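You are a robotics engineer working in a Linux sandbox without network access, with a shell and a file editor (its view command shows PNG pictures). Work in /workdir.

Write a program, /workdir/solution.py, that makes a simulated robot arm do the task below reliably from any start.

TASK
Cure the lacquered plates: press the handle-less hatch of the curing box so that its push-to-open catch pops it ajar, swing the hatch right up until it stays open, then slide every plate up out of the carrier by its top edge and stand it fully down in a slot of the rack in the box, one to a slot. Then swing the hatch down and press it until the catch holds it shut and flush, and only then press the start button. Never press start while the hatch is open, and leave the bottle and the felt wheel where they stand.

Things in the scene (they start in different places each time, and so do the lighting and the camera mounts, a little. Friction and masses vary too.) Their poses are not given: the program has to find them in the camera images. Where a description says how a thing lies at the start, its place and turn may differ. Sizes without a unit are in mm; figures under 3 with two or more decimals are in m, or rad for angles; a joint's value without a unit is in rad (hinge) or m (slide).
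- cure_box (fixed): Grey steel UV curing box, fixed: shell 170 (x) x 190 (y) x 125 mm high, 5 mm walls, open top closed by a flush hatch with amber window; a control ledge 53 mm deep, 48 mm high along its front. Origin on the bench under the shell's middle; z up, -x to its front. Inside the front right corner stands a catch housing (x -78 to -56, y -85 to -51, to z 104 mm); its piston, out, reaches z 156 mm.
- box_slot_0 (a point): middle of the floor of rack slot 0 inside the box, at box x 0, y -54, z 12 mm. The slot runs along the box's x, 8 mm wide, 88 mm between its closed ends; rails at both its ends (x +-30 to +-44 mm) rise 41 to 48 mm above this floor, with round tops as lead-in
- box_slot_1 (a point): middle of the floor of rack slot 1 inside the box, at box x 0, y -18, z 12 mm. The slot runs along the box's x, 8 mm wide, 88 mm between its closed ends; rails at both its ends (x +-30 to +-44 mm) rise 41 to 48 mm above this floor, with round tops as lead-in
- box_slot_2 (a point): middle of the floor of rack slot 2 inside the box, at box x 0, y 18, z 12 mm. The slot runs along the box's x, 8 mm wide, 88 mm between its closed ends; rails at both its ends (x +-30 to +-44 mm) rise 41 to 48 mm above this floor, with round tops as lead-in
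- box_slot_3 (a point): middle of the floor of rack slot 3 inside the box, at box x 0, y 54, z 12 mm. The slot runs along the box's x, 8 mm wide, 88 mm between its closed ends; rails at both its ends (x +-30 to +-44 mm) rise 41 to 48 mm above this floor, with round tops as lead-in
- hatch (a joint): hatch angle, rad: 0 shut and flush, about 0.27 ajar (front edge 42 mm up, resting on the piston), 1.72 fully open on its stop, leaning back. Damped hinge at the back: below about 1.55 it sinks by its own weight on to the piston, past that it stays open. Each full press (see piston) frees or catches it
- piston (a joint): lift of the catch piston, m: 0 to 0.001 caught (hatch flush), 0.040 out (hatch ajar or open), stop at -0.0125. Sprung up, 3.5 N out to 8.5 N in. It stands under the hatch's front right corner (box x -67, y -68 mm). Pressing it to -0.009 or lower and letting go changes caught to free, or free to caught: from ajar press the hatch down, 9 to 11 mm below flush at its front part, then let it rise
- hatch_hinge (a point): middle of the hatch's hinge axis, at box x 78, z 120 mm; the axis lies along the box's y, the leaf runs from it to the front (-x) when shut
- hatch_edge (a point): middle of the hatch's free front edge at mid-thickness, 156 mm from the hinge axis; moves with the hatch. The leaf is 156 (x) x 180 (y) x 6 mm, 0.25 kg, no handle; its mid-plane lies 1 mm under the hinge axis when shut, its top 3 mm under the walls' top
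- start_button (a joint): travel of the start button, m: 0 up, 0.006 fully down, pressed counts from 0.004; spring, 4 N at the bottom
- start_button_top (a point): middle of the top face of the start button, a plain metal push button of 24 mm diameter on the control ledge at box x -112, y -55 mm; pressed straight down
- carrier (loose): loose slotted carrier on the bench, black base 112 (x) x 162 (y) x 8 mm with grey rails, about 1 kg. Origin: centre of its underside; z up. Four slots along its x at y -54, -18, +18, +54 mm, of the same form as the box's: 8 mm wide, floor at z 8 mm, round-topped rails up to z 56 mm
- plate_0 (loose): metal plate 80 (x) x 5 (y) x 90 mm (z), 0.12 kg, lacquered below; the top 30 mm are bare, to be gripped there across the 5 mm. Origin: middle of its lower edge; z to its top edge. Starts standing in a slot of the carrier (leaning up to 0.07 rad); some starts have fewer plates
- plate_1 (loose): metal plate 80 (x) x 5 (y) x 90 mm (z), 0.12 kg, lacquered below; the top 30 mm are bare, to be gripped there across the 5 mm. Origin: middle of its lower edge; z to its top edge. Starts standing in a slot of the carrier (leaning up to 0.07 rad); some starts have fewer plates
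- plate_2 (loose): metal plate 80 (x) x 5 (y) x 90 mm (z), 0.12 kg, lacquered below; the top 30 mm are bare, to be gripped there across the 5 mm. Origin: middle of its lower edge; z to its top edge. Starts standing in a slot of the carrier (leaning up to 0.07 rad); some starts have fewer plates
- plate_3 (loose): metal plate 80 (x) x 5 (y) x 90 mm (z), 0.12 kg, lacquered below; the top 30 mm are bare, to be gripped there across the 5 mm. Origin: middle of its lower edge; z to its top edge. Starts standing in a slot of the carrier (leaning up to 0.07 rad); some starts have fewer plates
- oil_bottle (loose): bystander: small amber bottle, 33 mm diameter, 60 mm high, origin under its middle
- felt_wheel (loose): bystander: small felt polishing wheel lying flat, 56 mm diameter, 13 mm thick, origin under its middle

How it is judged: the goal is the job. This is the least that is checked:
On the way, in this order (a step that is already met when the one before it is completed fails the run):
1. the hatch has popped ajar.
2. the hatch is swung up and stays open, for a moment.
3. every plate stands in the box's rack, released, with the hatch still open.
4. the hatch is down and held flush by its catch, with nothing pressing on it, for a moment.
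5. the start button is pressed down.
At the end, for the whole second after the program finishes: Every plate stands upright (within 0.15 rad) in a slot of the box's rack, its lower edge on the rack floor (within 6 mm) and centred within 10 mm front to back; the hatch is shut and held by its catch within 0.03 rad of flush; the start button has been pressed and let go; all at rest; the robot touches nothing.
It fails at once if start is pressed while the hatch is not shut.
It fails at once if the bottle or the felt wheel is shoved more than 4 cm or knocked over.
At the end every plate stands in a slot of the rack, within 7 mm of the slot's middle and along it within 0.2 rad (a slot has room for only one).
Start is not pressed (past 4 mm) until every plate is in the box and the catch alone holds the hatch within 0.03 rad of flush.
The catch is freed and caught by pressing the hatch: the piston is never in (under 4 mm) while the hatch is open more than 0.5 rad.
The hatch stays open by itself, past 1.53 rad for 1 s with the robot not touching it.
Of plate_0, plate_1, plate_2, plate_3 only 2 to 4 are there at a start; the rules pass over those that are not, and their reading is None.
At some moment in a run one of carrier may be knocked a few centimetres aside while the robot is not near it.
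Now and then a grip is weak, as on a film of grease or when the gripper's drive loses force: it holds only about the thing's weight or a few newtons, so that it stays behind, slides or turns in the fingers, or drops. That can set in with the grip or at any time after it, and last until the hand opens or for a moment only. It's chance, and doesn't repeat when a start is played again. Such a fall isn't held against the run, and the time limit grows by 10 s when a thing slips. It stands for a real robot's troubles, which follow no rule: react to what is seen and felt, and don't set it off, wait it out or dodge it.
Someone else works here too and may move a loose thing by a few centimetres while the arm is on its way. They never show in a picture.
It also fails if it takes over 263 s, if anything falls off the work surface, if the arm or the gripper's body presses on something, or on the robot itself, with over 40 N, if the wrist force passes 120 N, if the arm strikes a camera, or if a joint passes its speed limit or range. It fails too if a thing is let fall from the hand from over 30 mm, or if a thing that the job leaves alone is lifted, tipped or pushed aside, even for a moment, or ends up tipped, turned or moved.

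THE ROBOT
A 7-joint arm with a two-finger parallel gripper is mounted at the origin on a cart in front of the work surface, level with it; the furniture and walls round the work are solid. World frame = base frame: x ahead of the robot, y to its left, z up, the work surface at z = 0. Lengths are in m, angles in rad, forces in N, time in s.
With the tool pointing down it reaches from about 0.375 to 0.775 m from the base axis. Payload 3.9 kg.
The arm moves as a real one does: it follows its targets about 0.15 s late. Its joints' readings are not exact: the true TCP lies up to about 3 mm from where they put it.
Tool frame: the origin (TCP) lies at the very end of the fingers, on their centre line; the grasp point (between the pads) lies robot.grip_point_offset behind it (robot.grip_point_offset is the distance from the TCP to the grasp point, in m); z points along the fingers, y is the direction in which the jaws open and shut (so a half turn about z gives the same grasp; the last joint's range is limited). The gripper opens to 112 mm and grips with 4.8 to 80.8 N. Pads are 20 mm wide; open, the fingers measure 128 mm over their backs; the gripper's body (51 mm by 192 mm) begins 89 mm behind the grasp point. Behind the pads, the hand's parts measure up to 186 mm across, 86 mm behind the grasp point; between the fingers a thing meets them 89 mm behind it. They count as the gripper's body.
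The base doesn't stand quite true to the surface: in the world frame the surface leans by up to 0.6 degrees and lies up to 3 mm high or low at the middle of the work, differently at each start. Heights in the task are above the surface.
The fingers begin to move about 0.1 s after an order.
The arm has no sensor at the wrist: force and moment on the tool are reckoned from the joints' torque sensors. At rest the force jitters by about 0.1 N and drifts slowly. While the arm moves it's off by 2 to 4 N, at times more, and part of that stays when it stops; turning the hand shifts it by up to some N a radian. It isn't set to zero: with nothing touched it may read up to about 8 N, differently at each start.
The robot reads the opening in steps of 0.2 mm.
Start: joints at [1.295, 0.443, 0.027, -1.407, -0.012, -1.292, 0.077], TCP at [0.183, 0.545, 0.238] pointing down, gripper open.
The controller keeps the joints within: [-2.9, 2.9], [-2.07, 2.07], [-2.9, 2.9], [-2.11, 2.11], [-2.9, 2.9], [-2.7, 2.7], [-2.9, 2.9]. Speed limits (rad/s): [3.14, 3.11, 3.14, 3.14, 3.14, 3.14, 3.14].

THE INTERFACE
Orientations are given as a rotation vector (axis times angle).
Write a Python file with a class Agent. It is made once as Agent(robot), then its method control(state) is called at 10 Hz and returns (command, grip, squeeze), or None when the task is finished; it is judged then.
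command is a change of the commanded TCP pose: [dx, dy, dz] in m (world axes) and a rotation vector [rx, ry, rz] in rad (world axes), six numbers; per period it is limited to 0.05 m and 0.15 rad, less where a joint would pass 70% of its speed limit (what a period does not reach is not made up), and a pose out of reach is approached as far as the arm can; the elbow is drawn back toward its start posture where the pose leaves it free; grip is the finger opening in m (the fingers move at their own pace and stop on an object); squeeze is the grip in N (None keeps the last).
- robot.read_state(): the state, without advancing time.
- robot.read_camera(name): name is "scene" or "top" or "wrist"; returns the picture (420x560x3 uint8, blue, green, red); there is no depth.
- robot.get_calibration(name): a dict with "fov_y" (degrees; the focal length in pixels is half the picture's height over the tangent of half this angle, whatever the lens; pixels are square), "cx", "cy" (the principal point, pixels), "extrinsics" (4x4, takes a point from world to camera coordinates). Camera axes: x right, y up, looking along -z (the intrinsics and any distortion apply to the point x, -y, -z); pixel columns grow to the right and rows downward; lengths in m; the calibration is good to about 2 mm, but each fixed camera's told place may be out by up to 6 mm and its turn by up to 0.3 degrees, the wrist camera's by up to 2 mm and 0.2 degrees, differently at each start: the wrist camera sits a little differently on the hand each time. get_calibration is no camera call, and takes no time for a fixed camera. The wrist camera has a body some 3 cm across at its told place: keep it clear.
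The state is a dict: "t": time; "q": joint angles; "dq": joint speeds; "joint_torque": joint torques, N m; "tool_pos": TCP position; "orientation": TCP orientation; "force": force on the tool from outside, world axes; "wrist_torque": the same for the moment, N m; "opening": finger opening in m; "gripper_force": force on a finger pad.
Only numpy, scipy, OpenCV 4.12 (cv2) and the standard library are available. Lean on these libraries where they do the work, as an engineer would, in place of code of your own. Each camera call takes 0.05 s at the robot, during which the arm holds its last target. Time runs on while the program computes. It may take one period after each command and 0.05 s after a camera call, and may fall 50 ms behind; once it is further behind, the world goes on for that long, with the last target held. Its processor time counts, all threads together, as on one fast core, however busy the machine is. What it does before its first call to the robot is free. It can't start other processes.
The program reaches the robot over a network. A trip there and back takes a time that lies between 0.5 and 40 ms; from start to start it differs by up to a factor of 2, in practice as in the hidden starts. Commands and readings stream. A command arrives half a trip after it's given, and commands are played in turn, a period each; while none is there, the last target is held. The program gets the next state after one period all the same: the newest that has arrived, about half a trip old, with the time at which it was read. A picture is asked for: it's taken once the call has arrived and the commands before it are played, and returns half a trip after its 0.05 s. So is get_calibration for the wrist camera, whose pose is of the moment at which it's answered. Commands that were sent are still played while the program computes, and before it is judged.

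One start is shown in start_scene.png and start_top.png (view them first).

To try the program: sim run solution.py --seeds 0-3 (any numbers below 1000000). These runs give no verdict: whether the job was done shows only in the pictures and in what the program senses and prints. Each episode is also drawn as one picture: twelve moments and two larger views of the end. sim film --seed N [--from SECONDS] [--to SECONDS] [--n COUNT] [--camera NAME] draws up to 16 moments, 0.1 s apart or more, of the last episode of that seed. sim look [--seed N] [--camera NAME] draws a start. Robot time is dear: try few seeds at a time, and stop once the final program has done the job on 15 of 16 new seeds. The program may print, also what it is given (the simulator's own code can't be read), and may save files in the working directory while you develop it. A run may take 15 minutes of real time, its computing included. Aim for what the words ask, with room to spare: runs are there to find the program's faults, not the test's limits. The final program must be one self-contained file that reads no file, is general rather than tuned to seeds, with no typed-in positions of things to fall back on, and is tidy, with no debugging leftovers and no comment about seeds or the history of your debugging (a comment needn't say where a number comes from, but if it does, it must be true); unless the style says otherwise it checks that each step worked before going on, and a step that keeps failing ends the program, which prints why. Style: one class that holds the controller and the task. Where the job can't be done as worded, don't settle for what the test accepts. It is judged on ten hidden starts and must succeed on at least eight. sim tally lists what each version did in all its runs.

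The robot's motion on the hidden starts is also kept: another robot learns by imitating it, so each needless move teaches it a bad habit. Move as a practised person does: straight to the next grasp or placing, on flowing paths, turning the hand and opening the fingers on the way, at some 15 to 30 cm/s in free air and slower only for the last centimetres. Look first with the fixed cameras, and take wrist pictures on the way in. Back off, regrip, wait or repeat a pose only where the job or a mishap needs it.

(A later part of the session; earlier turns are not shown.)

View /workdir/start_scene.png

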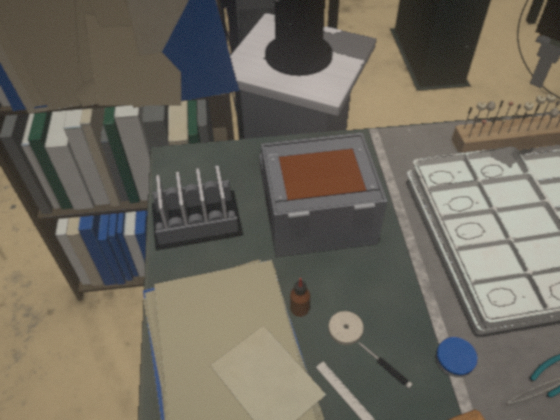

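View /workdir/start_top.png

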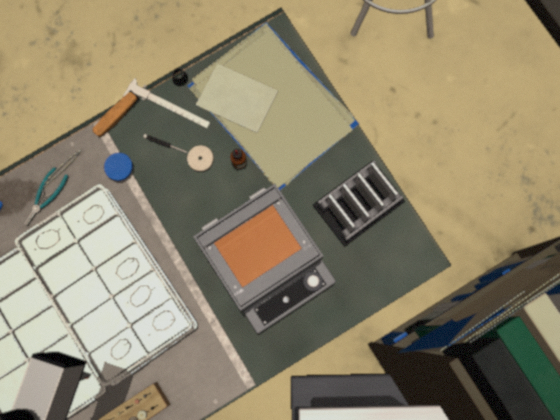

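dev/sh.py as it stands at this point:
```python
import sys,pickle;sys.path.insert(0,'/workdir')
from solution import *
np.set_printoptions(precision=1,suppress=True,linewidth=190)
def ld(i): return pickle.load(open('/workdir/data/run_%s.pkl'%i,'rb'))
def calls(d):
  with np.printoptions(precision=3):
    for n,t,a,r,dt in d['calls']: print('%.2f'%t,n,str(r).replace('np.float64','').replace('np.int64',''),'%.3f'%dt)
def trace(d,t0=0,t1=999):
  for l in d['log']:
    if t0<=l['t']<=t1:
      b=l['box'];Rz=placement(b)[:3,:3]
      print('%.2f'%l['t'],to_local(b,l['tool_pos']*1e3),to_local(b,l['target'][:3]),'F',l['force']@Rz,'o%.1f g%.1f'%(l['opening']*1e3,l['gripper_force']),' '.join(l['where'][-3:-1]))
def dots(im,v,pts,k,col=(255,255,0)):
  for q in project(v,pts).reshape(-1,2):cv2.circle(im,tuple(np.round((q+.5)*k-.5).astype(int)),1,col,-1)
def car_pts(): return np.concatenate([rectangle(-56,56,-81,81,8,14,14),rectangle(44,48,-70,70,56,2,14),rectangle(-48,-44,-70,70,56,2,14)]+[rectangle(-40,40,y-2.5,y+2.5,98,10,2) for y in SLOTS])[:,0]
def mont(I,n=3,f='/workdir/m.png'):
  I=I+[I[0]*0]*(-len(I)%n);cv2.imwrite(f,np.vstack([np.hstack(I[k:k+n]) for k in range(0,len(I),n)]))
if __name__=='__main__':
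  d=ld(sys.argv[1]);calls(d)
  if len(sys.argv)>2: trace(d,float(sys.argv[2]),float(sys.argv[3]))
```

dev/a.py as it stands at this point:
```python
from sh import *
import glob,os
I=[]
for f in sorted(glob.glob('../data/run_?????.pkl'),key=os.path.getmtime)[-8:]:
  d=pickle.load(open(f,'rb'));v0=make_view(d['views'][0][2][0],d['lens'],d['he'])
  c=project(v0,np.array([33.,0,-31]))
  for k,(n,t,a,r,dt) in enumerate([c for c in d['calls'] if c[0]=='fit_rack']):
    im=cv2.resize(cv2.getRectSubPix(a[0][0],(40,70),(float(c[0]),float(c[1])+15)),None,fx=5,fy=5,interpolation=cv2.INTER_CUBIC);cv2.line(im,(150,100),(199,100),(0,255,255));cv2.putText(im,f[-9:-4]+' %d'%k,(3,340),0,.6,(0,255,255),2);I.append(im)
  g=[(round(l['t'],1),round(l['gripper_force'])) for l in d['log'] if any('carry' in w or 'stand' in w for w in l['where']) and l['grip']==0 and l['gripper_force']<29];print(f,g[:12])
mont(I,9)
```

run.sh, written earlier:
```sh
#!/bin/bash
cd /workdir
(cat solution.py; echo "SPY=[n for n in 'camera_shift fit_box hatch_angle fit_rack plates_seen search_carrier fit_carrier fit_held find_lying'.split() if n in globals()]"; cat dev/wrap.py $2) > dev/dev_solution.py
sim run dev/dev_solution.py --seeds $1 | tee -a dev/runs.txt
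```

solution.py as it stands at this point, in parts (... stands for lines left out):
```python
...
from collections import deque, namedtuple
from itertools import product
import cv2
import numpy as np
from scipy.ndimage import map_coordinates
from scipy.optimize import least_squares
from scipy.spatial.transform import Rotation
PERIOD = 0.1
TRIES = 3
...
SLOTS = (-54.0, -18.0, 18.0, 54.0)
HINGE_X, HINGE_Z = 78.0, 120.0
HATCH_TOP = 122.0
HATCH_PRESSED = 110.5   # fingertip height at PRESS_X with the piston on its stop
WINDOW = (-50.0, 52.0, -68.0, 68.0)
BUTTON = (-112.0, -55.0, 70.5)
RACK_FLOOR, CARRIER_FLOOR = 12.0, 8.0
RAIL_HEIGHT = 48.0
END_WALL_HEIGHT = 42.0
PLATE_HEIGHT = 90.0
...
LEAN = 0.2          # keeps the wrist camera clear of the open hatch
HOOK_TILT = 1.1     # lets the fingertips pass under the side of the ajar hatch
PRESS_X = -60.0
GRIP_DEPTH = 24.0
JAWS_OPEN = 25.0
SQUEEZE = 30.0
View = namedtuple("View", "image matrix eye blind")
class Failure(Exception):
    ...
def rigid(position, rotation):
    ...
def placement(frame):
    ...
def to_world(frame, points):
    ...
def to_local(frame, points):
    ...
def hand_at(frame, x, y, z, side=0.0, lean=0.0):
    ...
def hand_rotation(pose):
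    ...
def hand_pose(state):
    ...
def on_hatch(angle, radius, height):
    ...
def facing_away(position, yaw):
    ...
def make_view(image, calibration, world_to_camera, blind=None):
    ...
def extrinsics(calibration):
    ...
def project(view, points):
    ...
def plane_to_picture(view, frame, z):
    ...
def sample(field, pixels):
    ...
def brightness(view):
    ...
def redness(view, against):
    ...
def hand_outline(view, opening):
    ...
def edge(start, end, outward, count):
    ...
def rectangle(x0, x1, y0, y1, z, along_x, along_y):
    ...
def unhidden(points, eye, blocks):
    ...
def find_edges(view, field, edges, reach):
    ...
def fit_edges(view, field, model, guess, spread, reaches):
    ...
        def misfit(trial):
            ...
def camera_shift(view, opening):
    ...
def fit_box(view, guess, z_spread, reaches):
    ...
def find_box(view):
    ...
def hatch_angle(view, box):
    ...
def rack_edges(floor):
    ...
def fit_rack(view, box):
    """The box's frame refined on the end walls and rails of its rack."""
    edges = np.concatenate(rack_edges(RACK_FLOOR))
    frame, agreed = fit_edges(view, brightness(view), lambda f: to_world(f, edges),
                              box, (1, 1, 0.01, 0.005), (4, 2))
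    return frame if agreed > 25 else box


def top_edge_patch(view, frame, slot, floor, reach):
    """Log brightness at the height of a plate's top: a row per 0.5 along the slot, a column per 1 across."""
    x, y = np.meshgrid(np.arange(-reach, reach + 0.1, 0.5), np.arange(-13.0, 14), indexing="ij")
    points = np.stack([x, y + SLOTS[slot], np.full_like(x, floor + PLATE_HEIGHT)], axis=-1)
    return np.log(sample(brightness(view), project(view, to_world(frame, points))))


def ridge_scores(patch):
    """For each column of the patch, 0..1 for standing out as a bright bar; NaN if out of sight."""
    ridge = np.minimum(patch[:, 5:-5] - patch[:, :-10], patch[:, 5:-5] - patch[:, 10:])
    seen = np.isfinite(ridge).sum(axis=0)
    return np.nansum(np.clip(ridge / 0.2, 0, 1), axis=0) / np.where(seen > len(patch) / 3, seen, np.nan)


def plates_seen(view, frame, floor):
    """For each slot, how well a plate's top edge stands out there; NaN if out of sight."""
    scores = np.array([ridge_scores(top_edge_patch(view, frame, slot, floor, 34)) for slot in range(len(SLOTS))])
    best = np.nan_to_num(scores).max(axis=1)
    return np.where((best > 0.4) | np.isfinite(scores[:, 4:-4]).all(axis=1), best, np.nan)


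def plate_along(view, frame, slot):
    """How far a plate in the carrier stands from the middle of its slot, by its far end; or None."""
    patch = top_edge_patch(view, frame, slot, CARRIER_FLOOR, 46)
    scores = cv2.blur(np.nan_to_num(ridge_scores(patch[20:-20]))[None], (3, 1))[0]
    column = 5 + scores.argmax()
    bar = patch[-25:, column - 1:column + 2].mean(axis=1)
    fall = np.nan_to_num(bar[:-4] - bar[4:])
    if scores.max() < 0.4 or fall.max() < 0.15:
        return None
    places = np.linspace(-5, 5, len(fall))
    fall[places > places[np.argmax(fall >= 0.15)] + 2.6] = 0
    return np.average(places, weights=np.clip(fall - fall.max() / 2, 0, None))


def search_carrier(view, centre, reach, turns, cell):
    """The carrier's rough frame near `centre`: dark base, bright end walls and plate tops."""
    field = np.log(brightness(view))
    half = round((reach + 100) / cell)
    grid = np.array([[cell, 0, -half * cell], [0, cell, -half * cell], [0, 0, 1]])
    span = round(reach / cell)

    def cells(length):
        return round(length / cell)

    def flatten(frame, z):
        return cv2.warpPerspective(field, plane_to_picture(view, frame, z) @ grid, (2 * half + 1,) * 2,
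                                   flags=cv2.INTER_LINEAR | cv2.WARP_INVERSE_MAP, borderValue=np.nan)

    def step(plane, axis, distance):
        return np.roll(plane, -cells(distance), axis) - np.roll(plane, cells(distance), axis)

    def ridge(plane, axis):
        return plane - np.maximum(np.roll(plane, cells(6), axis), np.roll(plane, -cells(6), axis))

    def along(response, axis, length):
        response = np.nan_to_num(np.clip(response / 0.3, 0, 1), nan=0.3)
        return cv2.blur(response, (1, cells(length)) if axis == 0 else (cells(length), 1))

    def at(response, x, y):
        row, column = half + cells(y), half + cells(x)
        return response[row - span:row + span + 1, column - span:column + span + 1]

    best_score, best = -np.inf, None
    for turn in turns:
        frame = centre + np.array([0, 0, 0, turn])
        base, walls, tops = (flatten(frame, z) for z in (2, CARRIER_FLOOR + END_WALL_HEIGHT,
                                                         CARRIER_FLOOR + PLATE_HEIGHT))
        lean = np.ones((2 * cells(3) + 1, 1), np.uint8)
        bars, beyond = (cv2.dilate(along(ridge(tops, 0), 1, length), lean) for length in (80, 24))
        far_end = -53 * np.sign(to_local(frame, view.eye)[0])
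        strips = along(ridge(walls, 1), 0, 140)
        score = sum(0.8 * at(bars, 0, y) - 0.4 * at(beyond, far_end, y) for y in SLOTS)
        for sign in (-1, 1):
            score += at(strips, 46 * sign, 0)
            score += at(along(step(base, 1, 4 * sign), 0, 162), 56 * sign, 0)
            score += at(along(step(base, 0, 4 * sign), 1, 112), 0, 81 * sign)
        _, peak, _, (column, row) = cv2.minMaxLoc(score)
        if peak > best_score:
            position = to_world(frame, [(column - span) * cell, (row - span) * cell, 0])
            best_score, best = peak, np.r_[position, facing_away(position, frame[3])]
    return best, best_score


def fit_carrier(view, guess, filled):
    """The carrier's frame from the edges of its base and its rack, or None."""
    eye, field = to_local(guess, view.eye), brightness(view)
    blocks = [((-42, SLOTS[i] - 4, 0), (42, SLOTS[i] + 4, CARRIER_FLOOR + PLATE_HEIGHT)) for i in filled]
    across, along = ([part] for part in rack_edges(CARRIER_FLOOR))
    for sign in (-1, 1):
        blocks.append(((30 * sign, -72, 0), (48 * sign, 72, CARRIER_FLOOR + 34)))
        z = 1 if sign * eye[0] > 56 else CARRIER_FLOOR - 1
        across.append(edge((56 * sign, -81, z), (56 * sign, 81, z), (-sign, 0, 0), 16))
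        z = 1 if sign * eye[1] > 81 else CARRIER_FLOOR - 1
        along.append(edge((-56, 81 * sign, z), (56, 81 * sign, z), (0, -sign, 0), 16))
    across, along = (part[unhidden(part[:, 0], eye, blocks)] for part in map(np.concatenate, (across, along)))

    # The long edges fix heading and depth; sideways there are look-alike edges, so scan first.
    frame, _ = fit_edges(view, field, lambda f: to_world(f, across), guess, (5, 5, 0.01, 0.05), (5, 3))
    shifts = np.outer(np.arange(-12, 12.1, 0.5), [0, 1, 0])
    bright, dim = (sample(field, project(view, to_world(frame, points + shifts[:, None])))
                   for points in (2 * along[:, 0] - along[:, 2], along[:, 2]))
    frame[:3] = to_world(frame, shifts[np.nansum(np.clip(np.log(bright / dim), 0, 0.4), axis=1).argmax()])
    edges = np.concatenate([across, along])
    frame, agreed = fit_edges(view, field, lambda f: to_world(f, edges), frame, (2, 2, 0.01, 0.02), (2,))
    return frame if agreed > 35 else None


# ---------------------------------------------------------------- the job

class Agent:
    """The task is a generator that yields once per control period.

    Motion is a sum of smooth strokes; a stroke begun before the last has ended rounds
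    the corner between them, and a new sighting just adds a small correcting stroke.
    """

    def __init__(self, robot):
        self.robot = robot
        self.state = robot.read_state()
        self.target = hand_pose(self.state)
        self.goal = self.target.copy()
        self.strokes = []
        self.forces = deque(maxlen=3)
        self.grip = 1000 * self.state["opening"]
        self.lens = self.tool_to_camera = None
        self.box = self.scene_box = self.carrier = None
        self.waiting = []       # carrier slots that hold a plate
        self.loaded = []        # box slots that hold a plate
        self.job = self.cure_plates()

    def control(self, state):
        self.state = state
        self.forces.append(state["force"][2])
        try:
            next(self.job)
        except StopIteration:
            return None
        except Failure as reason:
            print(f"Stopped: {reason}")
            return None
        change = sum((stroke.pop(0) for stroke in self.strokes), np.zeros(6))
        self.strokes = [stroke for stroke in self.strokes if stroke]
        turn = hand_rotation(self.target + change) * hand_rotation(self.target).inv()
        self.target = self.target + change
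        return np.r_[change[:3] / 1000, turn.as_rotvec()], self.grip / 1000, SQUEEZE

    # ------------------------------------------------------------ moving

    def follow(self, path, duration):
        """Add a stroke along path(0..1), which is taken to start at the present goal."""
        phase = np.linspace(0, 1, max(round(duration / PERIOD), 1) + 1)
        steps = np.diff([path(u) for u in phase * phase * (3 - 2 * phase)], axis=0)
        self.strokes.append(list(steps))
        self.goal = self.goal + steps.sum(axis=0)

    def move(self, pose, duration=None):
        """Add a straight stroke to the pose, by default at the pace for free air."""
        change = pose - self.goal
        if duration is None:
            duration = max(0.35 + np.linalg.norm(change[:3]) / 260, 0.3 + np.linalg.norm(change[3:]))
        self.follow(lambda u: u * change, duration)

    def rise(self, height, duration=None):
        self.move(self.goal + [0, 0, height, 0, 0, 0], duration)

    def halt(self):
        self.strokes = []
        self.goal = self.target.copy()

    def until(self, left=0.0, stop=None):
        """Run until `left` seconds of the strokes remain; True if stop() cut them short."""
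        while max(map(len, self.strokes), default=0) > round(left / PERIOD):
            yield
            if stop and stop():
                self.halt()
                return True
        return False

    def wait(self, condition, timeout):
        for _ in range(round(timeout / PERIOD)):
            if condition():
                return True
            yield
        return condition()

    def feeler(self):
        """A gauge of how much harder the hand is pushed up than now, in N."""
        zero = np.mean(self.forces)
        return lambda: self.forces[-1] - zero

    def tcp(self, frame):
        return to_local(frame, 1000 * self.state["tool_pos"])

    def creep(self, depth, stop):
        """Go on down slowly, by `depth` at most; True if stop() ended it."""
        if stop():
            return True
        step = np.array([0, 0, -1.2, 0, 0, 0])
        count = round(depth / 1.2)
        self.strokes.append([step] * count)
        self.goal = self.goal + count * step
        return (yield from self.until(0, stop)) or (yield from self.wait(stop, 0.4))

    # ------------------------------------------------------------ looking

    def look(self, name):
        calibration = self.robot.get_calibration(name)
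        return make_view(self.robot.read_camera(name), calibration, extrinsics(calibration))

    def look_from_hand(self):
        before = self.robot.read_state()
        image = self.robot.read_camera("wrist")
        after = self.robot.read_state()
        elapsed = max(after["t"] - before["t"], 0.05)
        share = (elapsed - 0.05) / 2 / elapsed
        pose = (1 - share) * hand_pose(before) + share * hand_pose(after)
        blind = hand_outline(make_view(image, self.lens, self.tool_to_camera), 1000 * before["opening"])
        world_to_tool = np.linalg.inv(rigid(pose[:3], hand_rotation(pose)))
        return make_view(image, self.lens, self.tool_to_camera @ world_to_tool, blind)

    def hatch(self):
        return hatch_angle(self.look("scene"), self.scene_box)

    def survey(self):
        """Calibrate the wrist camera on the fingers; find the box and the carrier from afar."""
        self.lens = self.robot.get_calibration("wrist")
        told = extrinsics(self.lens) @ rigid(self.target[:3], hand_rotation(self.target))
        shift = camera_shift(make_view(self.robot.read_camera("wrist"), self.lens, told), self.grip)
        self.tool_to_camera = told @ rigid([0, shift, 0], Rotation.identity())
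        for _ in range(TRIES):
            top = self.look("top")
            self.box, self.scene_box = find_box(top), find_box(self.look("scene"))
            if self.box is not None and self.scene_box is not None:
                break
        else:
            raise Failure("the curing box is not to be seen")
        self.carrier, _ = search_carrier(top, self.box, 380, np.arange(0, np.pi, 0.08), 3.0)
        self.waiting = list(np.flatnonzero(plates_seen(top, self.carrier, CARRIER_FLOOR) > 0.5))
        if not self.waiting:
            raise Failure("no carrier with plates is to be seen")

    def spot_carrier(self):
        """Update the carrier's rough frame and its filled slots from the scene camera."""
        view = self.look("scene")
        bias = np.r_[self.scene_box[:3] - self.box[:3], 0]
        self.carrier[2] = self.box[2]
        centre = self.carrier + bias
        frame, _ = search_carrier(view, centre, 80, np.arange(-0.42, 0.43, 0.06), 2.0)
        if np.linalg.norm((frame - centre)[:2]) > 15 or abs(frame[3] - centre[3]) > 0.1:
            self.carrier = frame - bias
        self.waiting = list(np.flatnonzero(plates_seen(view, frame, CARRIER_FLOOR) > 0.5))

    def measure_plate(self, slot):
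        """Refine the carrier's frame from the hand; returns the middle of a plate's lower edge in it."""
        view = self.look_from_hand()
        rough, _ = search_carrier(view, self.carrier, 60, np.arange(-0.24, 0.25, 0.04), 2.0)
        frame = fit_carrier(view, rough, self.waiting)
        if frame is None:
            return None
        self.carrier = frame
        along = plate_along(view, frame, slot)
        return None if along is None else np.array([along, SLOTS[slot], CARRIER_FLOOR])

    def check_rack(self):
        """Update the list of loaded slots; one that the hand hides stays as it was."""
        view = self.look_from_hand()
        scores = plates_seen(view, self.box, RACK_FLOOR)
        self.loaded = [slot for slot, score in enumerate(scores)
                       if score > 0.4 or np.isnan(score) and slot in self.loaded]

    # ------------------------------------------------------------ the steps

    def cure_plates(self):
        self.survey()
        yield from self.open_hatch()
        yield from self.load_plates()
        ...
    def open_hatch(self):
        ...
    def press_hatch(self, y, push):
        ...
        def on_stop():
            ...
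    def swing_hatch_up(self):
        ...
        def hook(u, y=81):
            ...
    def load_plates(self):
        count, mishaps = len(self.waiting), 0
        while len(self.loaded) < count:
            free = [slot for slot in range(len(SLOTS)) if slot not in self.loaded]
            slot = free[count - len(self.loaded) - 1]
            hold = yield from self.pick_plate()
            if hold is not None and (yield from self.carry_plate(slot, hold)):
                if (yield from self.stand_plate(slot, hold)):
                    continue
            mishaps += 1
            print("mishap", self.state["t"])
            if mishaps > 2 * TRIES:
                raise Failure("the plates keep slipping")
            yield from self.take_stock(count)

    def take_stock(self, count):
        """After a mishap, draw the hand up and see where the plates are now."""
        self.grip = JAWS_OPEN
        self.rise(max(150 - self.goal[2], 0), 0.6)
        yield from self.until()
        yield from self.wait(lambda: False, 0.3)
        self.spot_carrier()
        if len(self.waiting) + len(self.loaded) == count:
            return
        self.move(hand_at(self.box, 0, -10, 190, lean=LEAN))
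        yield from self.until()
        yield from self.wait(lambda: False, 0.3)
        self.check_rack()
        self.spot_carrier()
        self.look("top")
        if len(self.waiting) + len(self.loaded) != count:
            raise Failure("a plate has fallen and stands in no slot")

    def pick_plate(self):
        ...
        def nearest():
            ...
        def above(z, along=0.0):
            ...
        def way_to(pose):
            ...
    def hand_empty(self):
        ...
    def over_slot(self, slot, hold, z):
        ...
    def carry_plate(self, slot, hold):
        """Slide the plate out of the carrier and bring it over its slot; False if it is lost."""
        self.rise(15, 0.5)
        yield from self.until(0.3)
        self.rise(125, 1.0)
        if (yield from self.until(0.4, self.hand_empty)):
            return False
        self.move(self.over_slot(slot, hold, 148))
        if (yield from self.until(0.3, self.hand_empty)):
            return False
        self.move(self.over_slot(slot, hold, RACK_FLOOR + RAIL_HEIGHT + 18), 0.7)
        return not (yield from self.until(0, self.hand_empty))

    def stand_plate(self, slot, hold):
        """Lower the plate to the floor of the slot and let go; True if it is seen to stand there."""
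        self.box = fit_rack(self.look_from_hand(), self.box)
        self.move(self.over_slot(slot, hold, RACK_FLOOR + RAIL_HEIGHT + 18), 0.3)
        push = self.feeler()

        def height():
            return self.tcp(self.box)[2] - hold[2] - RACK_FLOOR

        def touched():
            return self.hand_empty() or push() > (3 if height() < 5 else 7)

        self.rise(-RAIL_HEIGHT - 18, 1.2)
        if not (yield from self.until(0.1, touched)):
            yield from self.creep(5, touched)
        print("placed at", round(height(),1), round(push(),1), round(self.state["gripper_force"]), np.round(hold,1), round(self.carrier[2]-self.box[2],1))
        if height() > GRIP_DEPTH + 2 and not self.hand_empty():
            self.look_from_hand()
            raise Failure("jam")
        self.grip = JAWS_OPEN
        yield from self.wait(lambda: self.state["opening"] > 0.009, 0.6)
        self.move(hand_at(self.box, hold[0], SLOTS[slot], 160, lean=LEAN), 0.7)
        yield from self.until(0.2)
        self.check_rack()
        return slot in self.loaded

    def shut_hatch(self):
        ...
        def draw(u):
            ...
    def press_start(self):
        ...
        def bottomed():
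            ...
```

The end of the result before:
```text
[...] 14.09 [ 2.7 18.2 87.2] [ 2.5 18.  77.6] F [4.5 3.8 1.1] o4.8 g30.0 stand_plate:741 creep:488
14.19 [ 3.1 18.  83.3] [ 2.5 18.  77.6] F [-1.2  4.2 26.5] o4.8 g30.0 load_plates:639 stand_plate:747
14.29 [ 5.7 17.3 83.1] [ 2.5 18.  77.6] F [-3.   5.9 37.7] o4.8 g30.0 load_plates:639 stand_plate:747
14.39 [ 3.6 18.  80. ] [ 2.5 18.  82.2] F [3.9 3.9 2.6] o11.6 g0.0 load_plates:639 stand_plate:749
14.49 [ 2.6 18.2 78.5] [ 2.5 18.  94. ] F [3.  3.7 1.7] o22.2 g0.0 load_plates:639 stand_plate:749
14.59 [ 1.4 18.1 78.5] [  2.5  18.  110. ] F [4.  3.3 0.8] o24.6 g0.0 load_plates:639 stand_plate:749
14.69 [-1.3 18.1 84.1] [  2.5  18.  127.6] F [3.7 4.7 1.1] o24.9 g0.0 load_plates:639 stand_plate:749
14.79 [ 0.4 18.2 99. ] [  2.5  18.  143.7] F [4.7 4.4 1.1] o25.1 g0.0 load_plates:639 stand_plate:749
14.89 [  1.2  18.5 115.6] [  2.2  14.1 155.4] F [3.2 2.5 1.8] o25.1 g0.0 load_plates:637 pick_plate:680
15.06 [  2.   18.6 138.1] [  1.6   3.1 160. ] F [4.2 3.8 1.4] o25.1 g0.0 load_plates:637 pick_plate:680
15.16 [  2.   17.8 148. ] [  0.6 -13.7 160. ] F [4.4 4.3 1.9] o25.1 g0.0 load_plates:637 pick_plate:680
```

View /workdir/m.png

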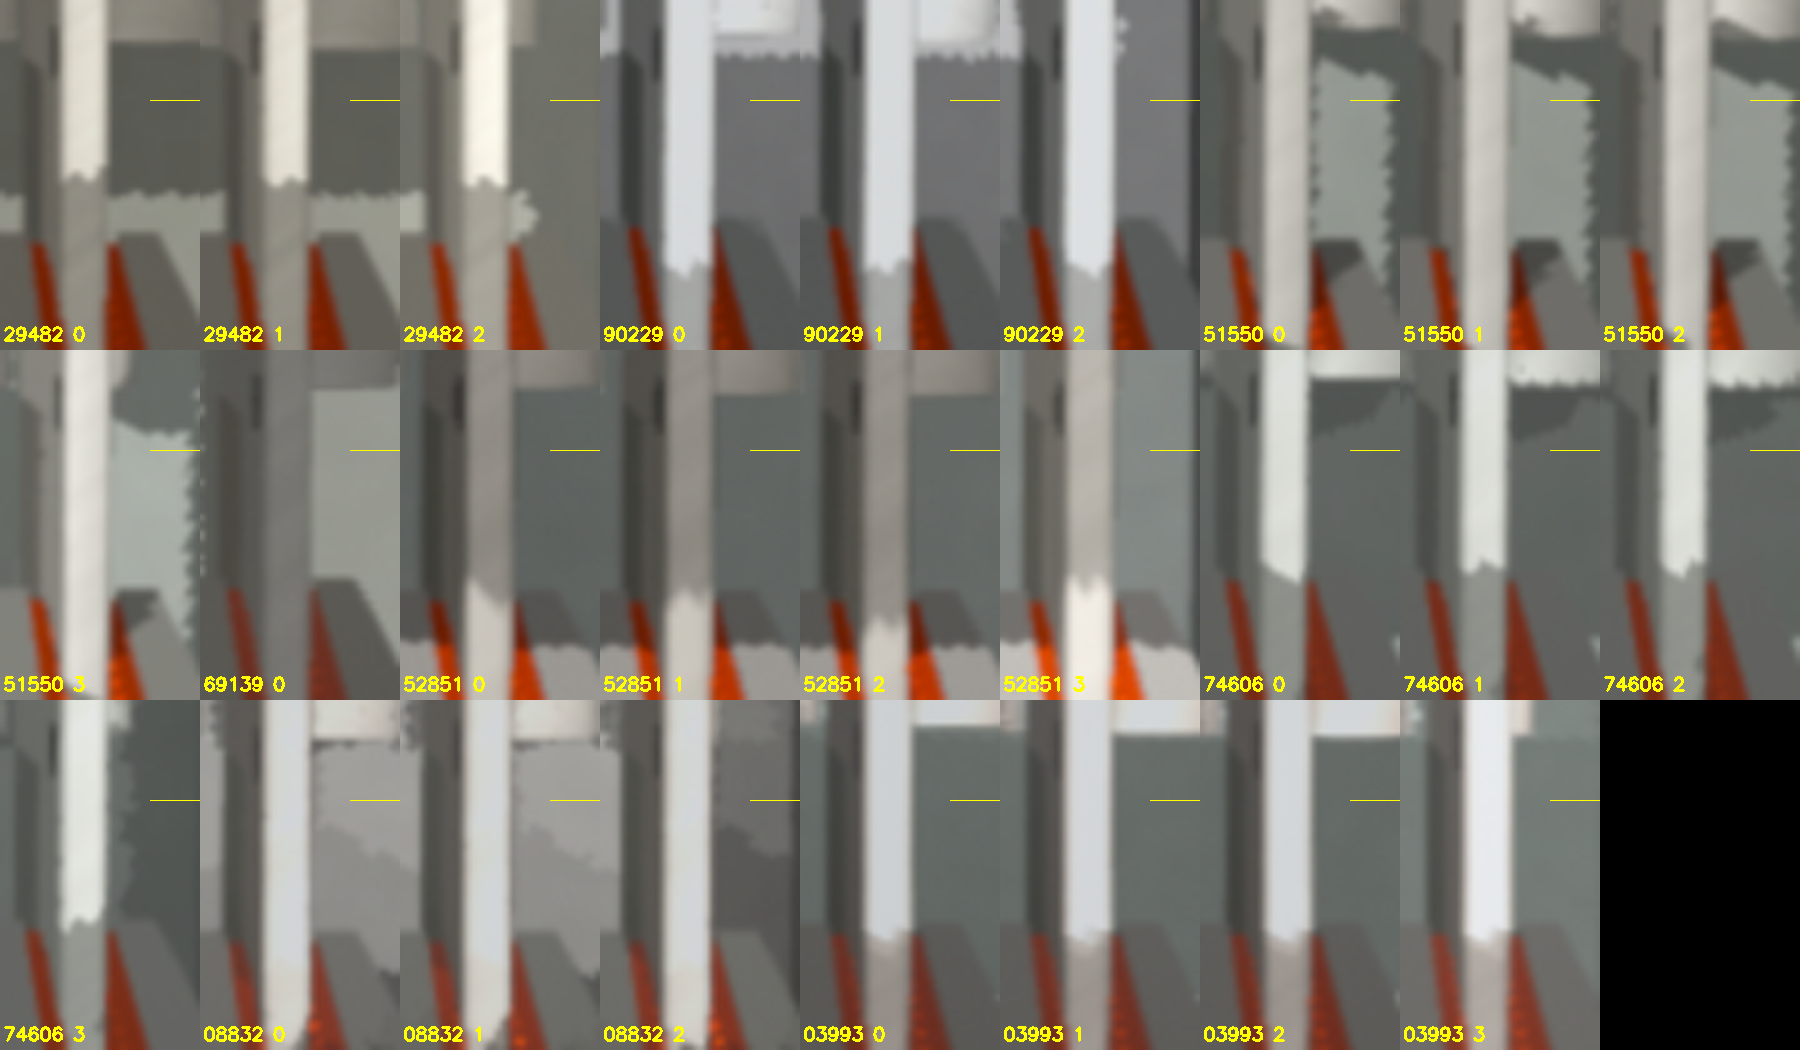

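```bash
cd /workdir; python3 - <<'E'
s=open('solution.py').read()
def between(a,b,new):
    global s
    i=s.index(a);j=s.index(b,i) if b else len(s);s=s[:i]+new+s[j:]
between("def top_edge_patch","def search_carrier",'''def top_edge_patch(view, frame, slot, floor, reach):
    """Log brightness round a slot at the height of a plate's top: rows along it, columns across, 0.5 apart."""
    x, y = np.meshgrid(np.arange(-reach, reach + 0.1, 0.5), np.arange(-13, 13.1, 0.5), indexing="ij")
    points = np.stack([x, y + SLOTS[slot], np.full_like(x, floor + PLATE_HEIGHT)], axis=-1)
    return np.log(sample(brightness(view), project(view, to_world(frame, points))))


def column_scores(response, full):
    """For each column, 0..1 for how much of its visible length responds."""
    seen = np.maximum(np.isfinite(response).sum(axis=0), len(response) / 3)
    return np.nansum(np.clip(response / full, 0, 1), axis=0) / seen


def bar_scores(patch):
    """For each column of the patch but the outer ten, how well it stands out as a bright bar."""
    return column_scores(patch[:, 10:-10] - np.maximum(patch[:, :-20], patch[:, 20:]), 0.2)


def plates_in_carrier(view, carrier):
    """The carrier's slots above which a plate's bright top edge is seen."""
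    return [slot for slot in range(len(SLOTS))
            if bar_scores(top_edge_patch(view, carrier, slot, CARRIER_FLOOR, 34)).max() > 0.5]


def plate_in_rack(view, box, slot):
    """0..1 for a plate's top edge above the slot. Unlike a streak of light, it has straight sides."""
    patch = top_edge_patch(view, box, slot, RACK_FLOOR, 34)
    step = abs(patch[:, 4:] - patch[:, :-4])
    sharp = step[:, 3:-3] - np.minimum(step[:, 6:], step[:, :-6])
    sides = column_scores(np.minimum(sharp[:, 10:], sharp[:, :-10]), 0.08)
    return bar_scores(patch).max() * sides.max()


def plate_along(view, carrier, slot):
    """How far a plate in the carrier stands from the middle of its slot, by its far end; or None."""
    patch = top_edge_patch(view, carrier, slot, CARRIER_FLOOR, 46)
    scores = cv2.blur(bar_scores(patch[20:-20])[None], (7, 1))[0]
    column = 10 + scores.argmax()
    bar = patch[-25:, column - 2:column + 3].mean(axis=1)
    fall = np.nan_to_num(bar[:-4] - bar[4:])
    if scores.max() < 0.3 or fall.max() < 0.12:
        return None
    places = np.linspace(-5, 5, len(fall))
    fall[places > places[np.argmax(fall >= 0.12)] + 2.6] = 0
    return np.average(places, weights=np.clip(fall - fall.max() / 2, 0, None))


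''')
s=s.replace("list(np.flatnonzero(plates_seen(top, self.carrier, CARRIER_FLOOR) > 0.5))","plates_in_carrier(top, self.carrier)").replace("list(np.flatnonzero(plates_seen(view, frame, CARRIER_FLOOR) > 0.5))","plates_in_carrier(view, frame)")
between("    def check_rack","    # ------------------------------------------------------------ the steps",'''    def check_rack(self, slots):
        """Count as loaded the one of these slots in which a plate is best seen; False if in none."""
        view = self.look_from_hand()
        score, slot = max((plate_in_rack(view, self.box, slot), slot) for slot in slots)
        if score > 0.25:
            self.loaded.append(slot)
        return score > 0.25

    def free_slots(self):
        return [slot for slot in range(len(SLOTS)) if slot not in self.loaded]

''')
s=s.replace('''            free = [slot for slot in range(len(SLOTS)) if slot not in self.loaded]
            slot = free[count - len(self.loaded) - 1]
''','''            slot = self.free_slots()[count - len(self.loaded) - 1]
''')
s=s.replace('''        self.check_rack()
        self.spot_carrier()
''','''        self.check_rack(self.free_slots())
        self.spot_carrier()
''').replace('''        self.check_rack()
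        return slot in self.loaded
''','''        return self.check_rack([slot])
''')
s=s.replace('''        self.rise(15, 0.5)
        yield from self.until(0.3)
        self.rise(125, 1.0)
''','''        self.rise(140, 1.2)
''').replace('''        self.rise(-RAIL_HEIGHT - 18, 1.2)
        if not (yield from self.until(0.1, touched)):
            yield from self.creep(5, touched)''','''        self.rise(-RAIL_HEIGHT - 16, 1.2)
        if not (yield from self.until(0.1, touched)):
            yield from self.creep(7, touched)''')
open('solution.py','w').write(s)
E
sed -i 's/plates_seen/plates_in_carrier plate_in_rack/' dev/run.sh
cat > dev/f_drop.py <<'E'
_A2=Agent
class Agent(_A2):
    """dev: let go of the first plate at a chosen place of the carry"""
    def control(s,st):
        r=super().control(st)
        if r is None: return r
        if not hasattr(s,'_k'): s._k=0;s._when=WHEN[s._id];s._n=0
        if any('carry' in w or 'stand' in w for w in s._stack()): s._k+=1
        if s._when<=s._k and s._n<2:
            s._n+=1;print('drop cmd',st['t'],s.tcp(s.box).round());return r[0],0.012,r[2]
        return r
WHEN={'35785':7,'53553':10,'67485':12,'60056':14,'63249':16,'21471':18,'27105':20,'96946':2}
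E
sed -i 's/^        self.look("top")$/        self.look("top"); raise Failure("dev stop %s %s" % (self.waiting, self.loaded))/; s/^        if len(self.waiting) + len(self.loaded) == count:$/        if False:/' solution.py; dev/run.sh 1,3-9 dev/f_drop.py | grep -v drawn;  sed -i 's/^        self.look("top"); raise.*$/        self.look("top")/; s/^        if False:$/        if len(self.waiting) + len(self.loaded) == count:/' solution.py
cd dev; cat > a.py <<'E'
from sh import *
I=[]
for i in '96946 35785 53553 67485 60056 63249 21471 27105'.split():
  d=ld(i);w=[v for v in d['views'] if v[0]=='wrist'][-1];s=[v for v in d['views'] if v[0]=='scene'][-1]
  I.append(np.hstack([cv2.resize(w[2][0][100:340,140:],None,fx=1.5,fy=1.5),cv2.resize(s[2][0][120:300,130:340],None,fx=2,fy=2)]))
mont(I,2)
E
python3 a.py
```

View /workdir/m.png

```text
seed 1: ran (15.37 s, 0.32 s of it while the program computed)
  peaks (forces smoothed over 0.04 s; joint_speed as a share of its limit): {'wrist_N': 29.3, 'joint_speed': 0.49}
  printed:
    id 35785
    drop cmd 11.225 [ -29. -176.  117.]
    drop cmd 11.325 [ -28. -176.  134.]
    mishap 11.725
    Stopped: dev stop [0, 1, 2] []
seed 3: ran (15.27 s, 0.2 s of it while the program computed)
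  peaks (forces smoothed over 0.04 s; joint_speed as a share of its limit): {'wrist_N': 23.41, 'joint_speed': 0.42}
  printed:
    id 53553
    mishap 11.325
    Stopped: dev stop [0, 1, 2] []
seed 4: ran (15.24 s, 0.17 s of it while the program computed)
  peaks (forces smoothed over 0.04 s; joint_speed as a share of its limit): {'wrist_N': 27.92, 'joint_speed': 0.37}
  printed:
    id 67485
    drop cmd 11.4917 [   1. -171.  196.]
    drop cmd 11.5917 [   2. -155.  206.]
    mishap 11.9917
    Stopped: dev stop [1, 2] []
seed 5: ran (15.73 s, 0.25 s of it while the program computed)
  peaks (forces smoothed over 0.04 s; joint_speed as a share of its limit): {'wrist_N': 30.45, 'joint_speed': 0.36}
  printed:
    id 60056
    drop cmd 11.9667 [ -35. -140.  211.]
    drop cmd 12.0667 [ -30. -118.  214.]
    mishap 12.4667
    Stopped: dev stop [0, 1, 2] []
seed 6: ran (16.01 s, 0.1 s of it while the program computed)
  peaks (forces smoothed over 0.04 s; joint_speed as a share of its limit): {'wrist_N': 29.29, 'joint_speed': 0.51}; upsets: ['carrier knocked at 8.0 s']
  printed:
    id 63249
    drop cmd 12.2333 [-10. -60. 216.]
    drop cmd 12.3333 [ -6. -36. 216.]
    mishap 12.7333
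    Stopped: dev stop [0, 2] []
seed 7: ran (16.09 s, 0.12 s of it while the program computed)
  peaks (forces smoothed over 0.04 s; joint_speed as a share of its limit): {'wrist_N': 33.11, 'joint_speed': 0.5}; upsets: ['carrier knocked at 12.8 s']
  printed:
    id 21471
    drop cmd 12.3417 [ -8. -57. 218.]
    drop cmd 12.4417 [ -6. -32. 218.]
    mishap 12.8417
    Stopped: dev stop [0, 1] []
seed 8: ran (37.31 s, 0.19 s of it while the program computed)
  peaks (forces smoothed over 0.04 s; joint_speed as a share of its limit): {'wrist_N': 30.77, 'joint_speed': 0.5}; upsets: ['carrier knocked at 25.6 s']
  printed:
    id 27105
    drop cmd 12.4 [  4.   3. 210.]
    drop cmd 12.5 [  4.  12. 200.]
    placed at 70.1 -0.4 0 [ 2.4  0.2 66.8] -0.0
    placed at 0.1 18.5 30 [ 2.4  0.2 66.8] -0.0
    placed at 0.1 18.7 30 [ 2.6  0.6 66.6] -0.0
    button at [-113.51347442  -55.16843702   64.58921644]
seed 9: ran (15.12 s, 0.23 s of it while the program computed)
  peaks (forces smoothed over 0.04 s; joint_speed as a share of its limit): {'wrist_N': 28.74, 'joint_speed': 0.35}
  printed:
    id 96946
    drop cmd 10.8583 [ -15. -177.   75.]
    drop cmd 10.9583 [ -15. -177.   75.]
    mishap 11.3583
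    Stopped: dev stop [1, 2, 3] []
8 run
```

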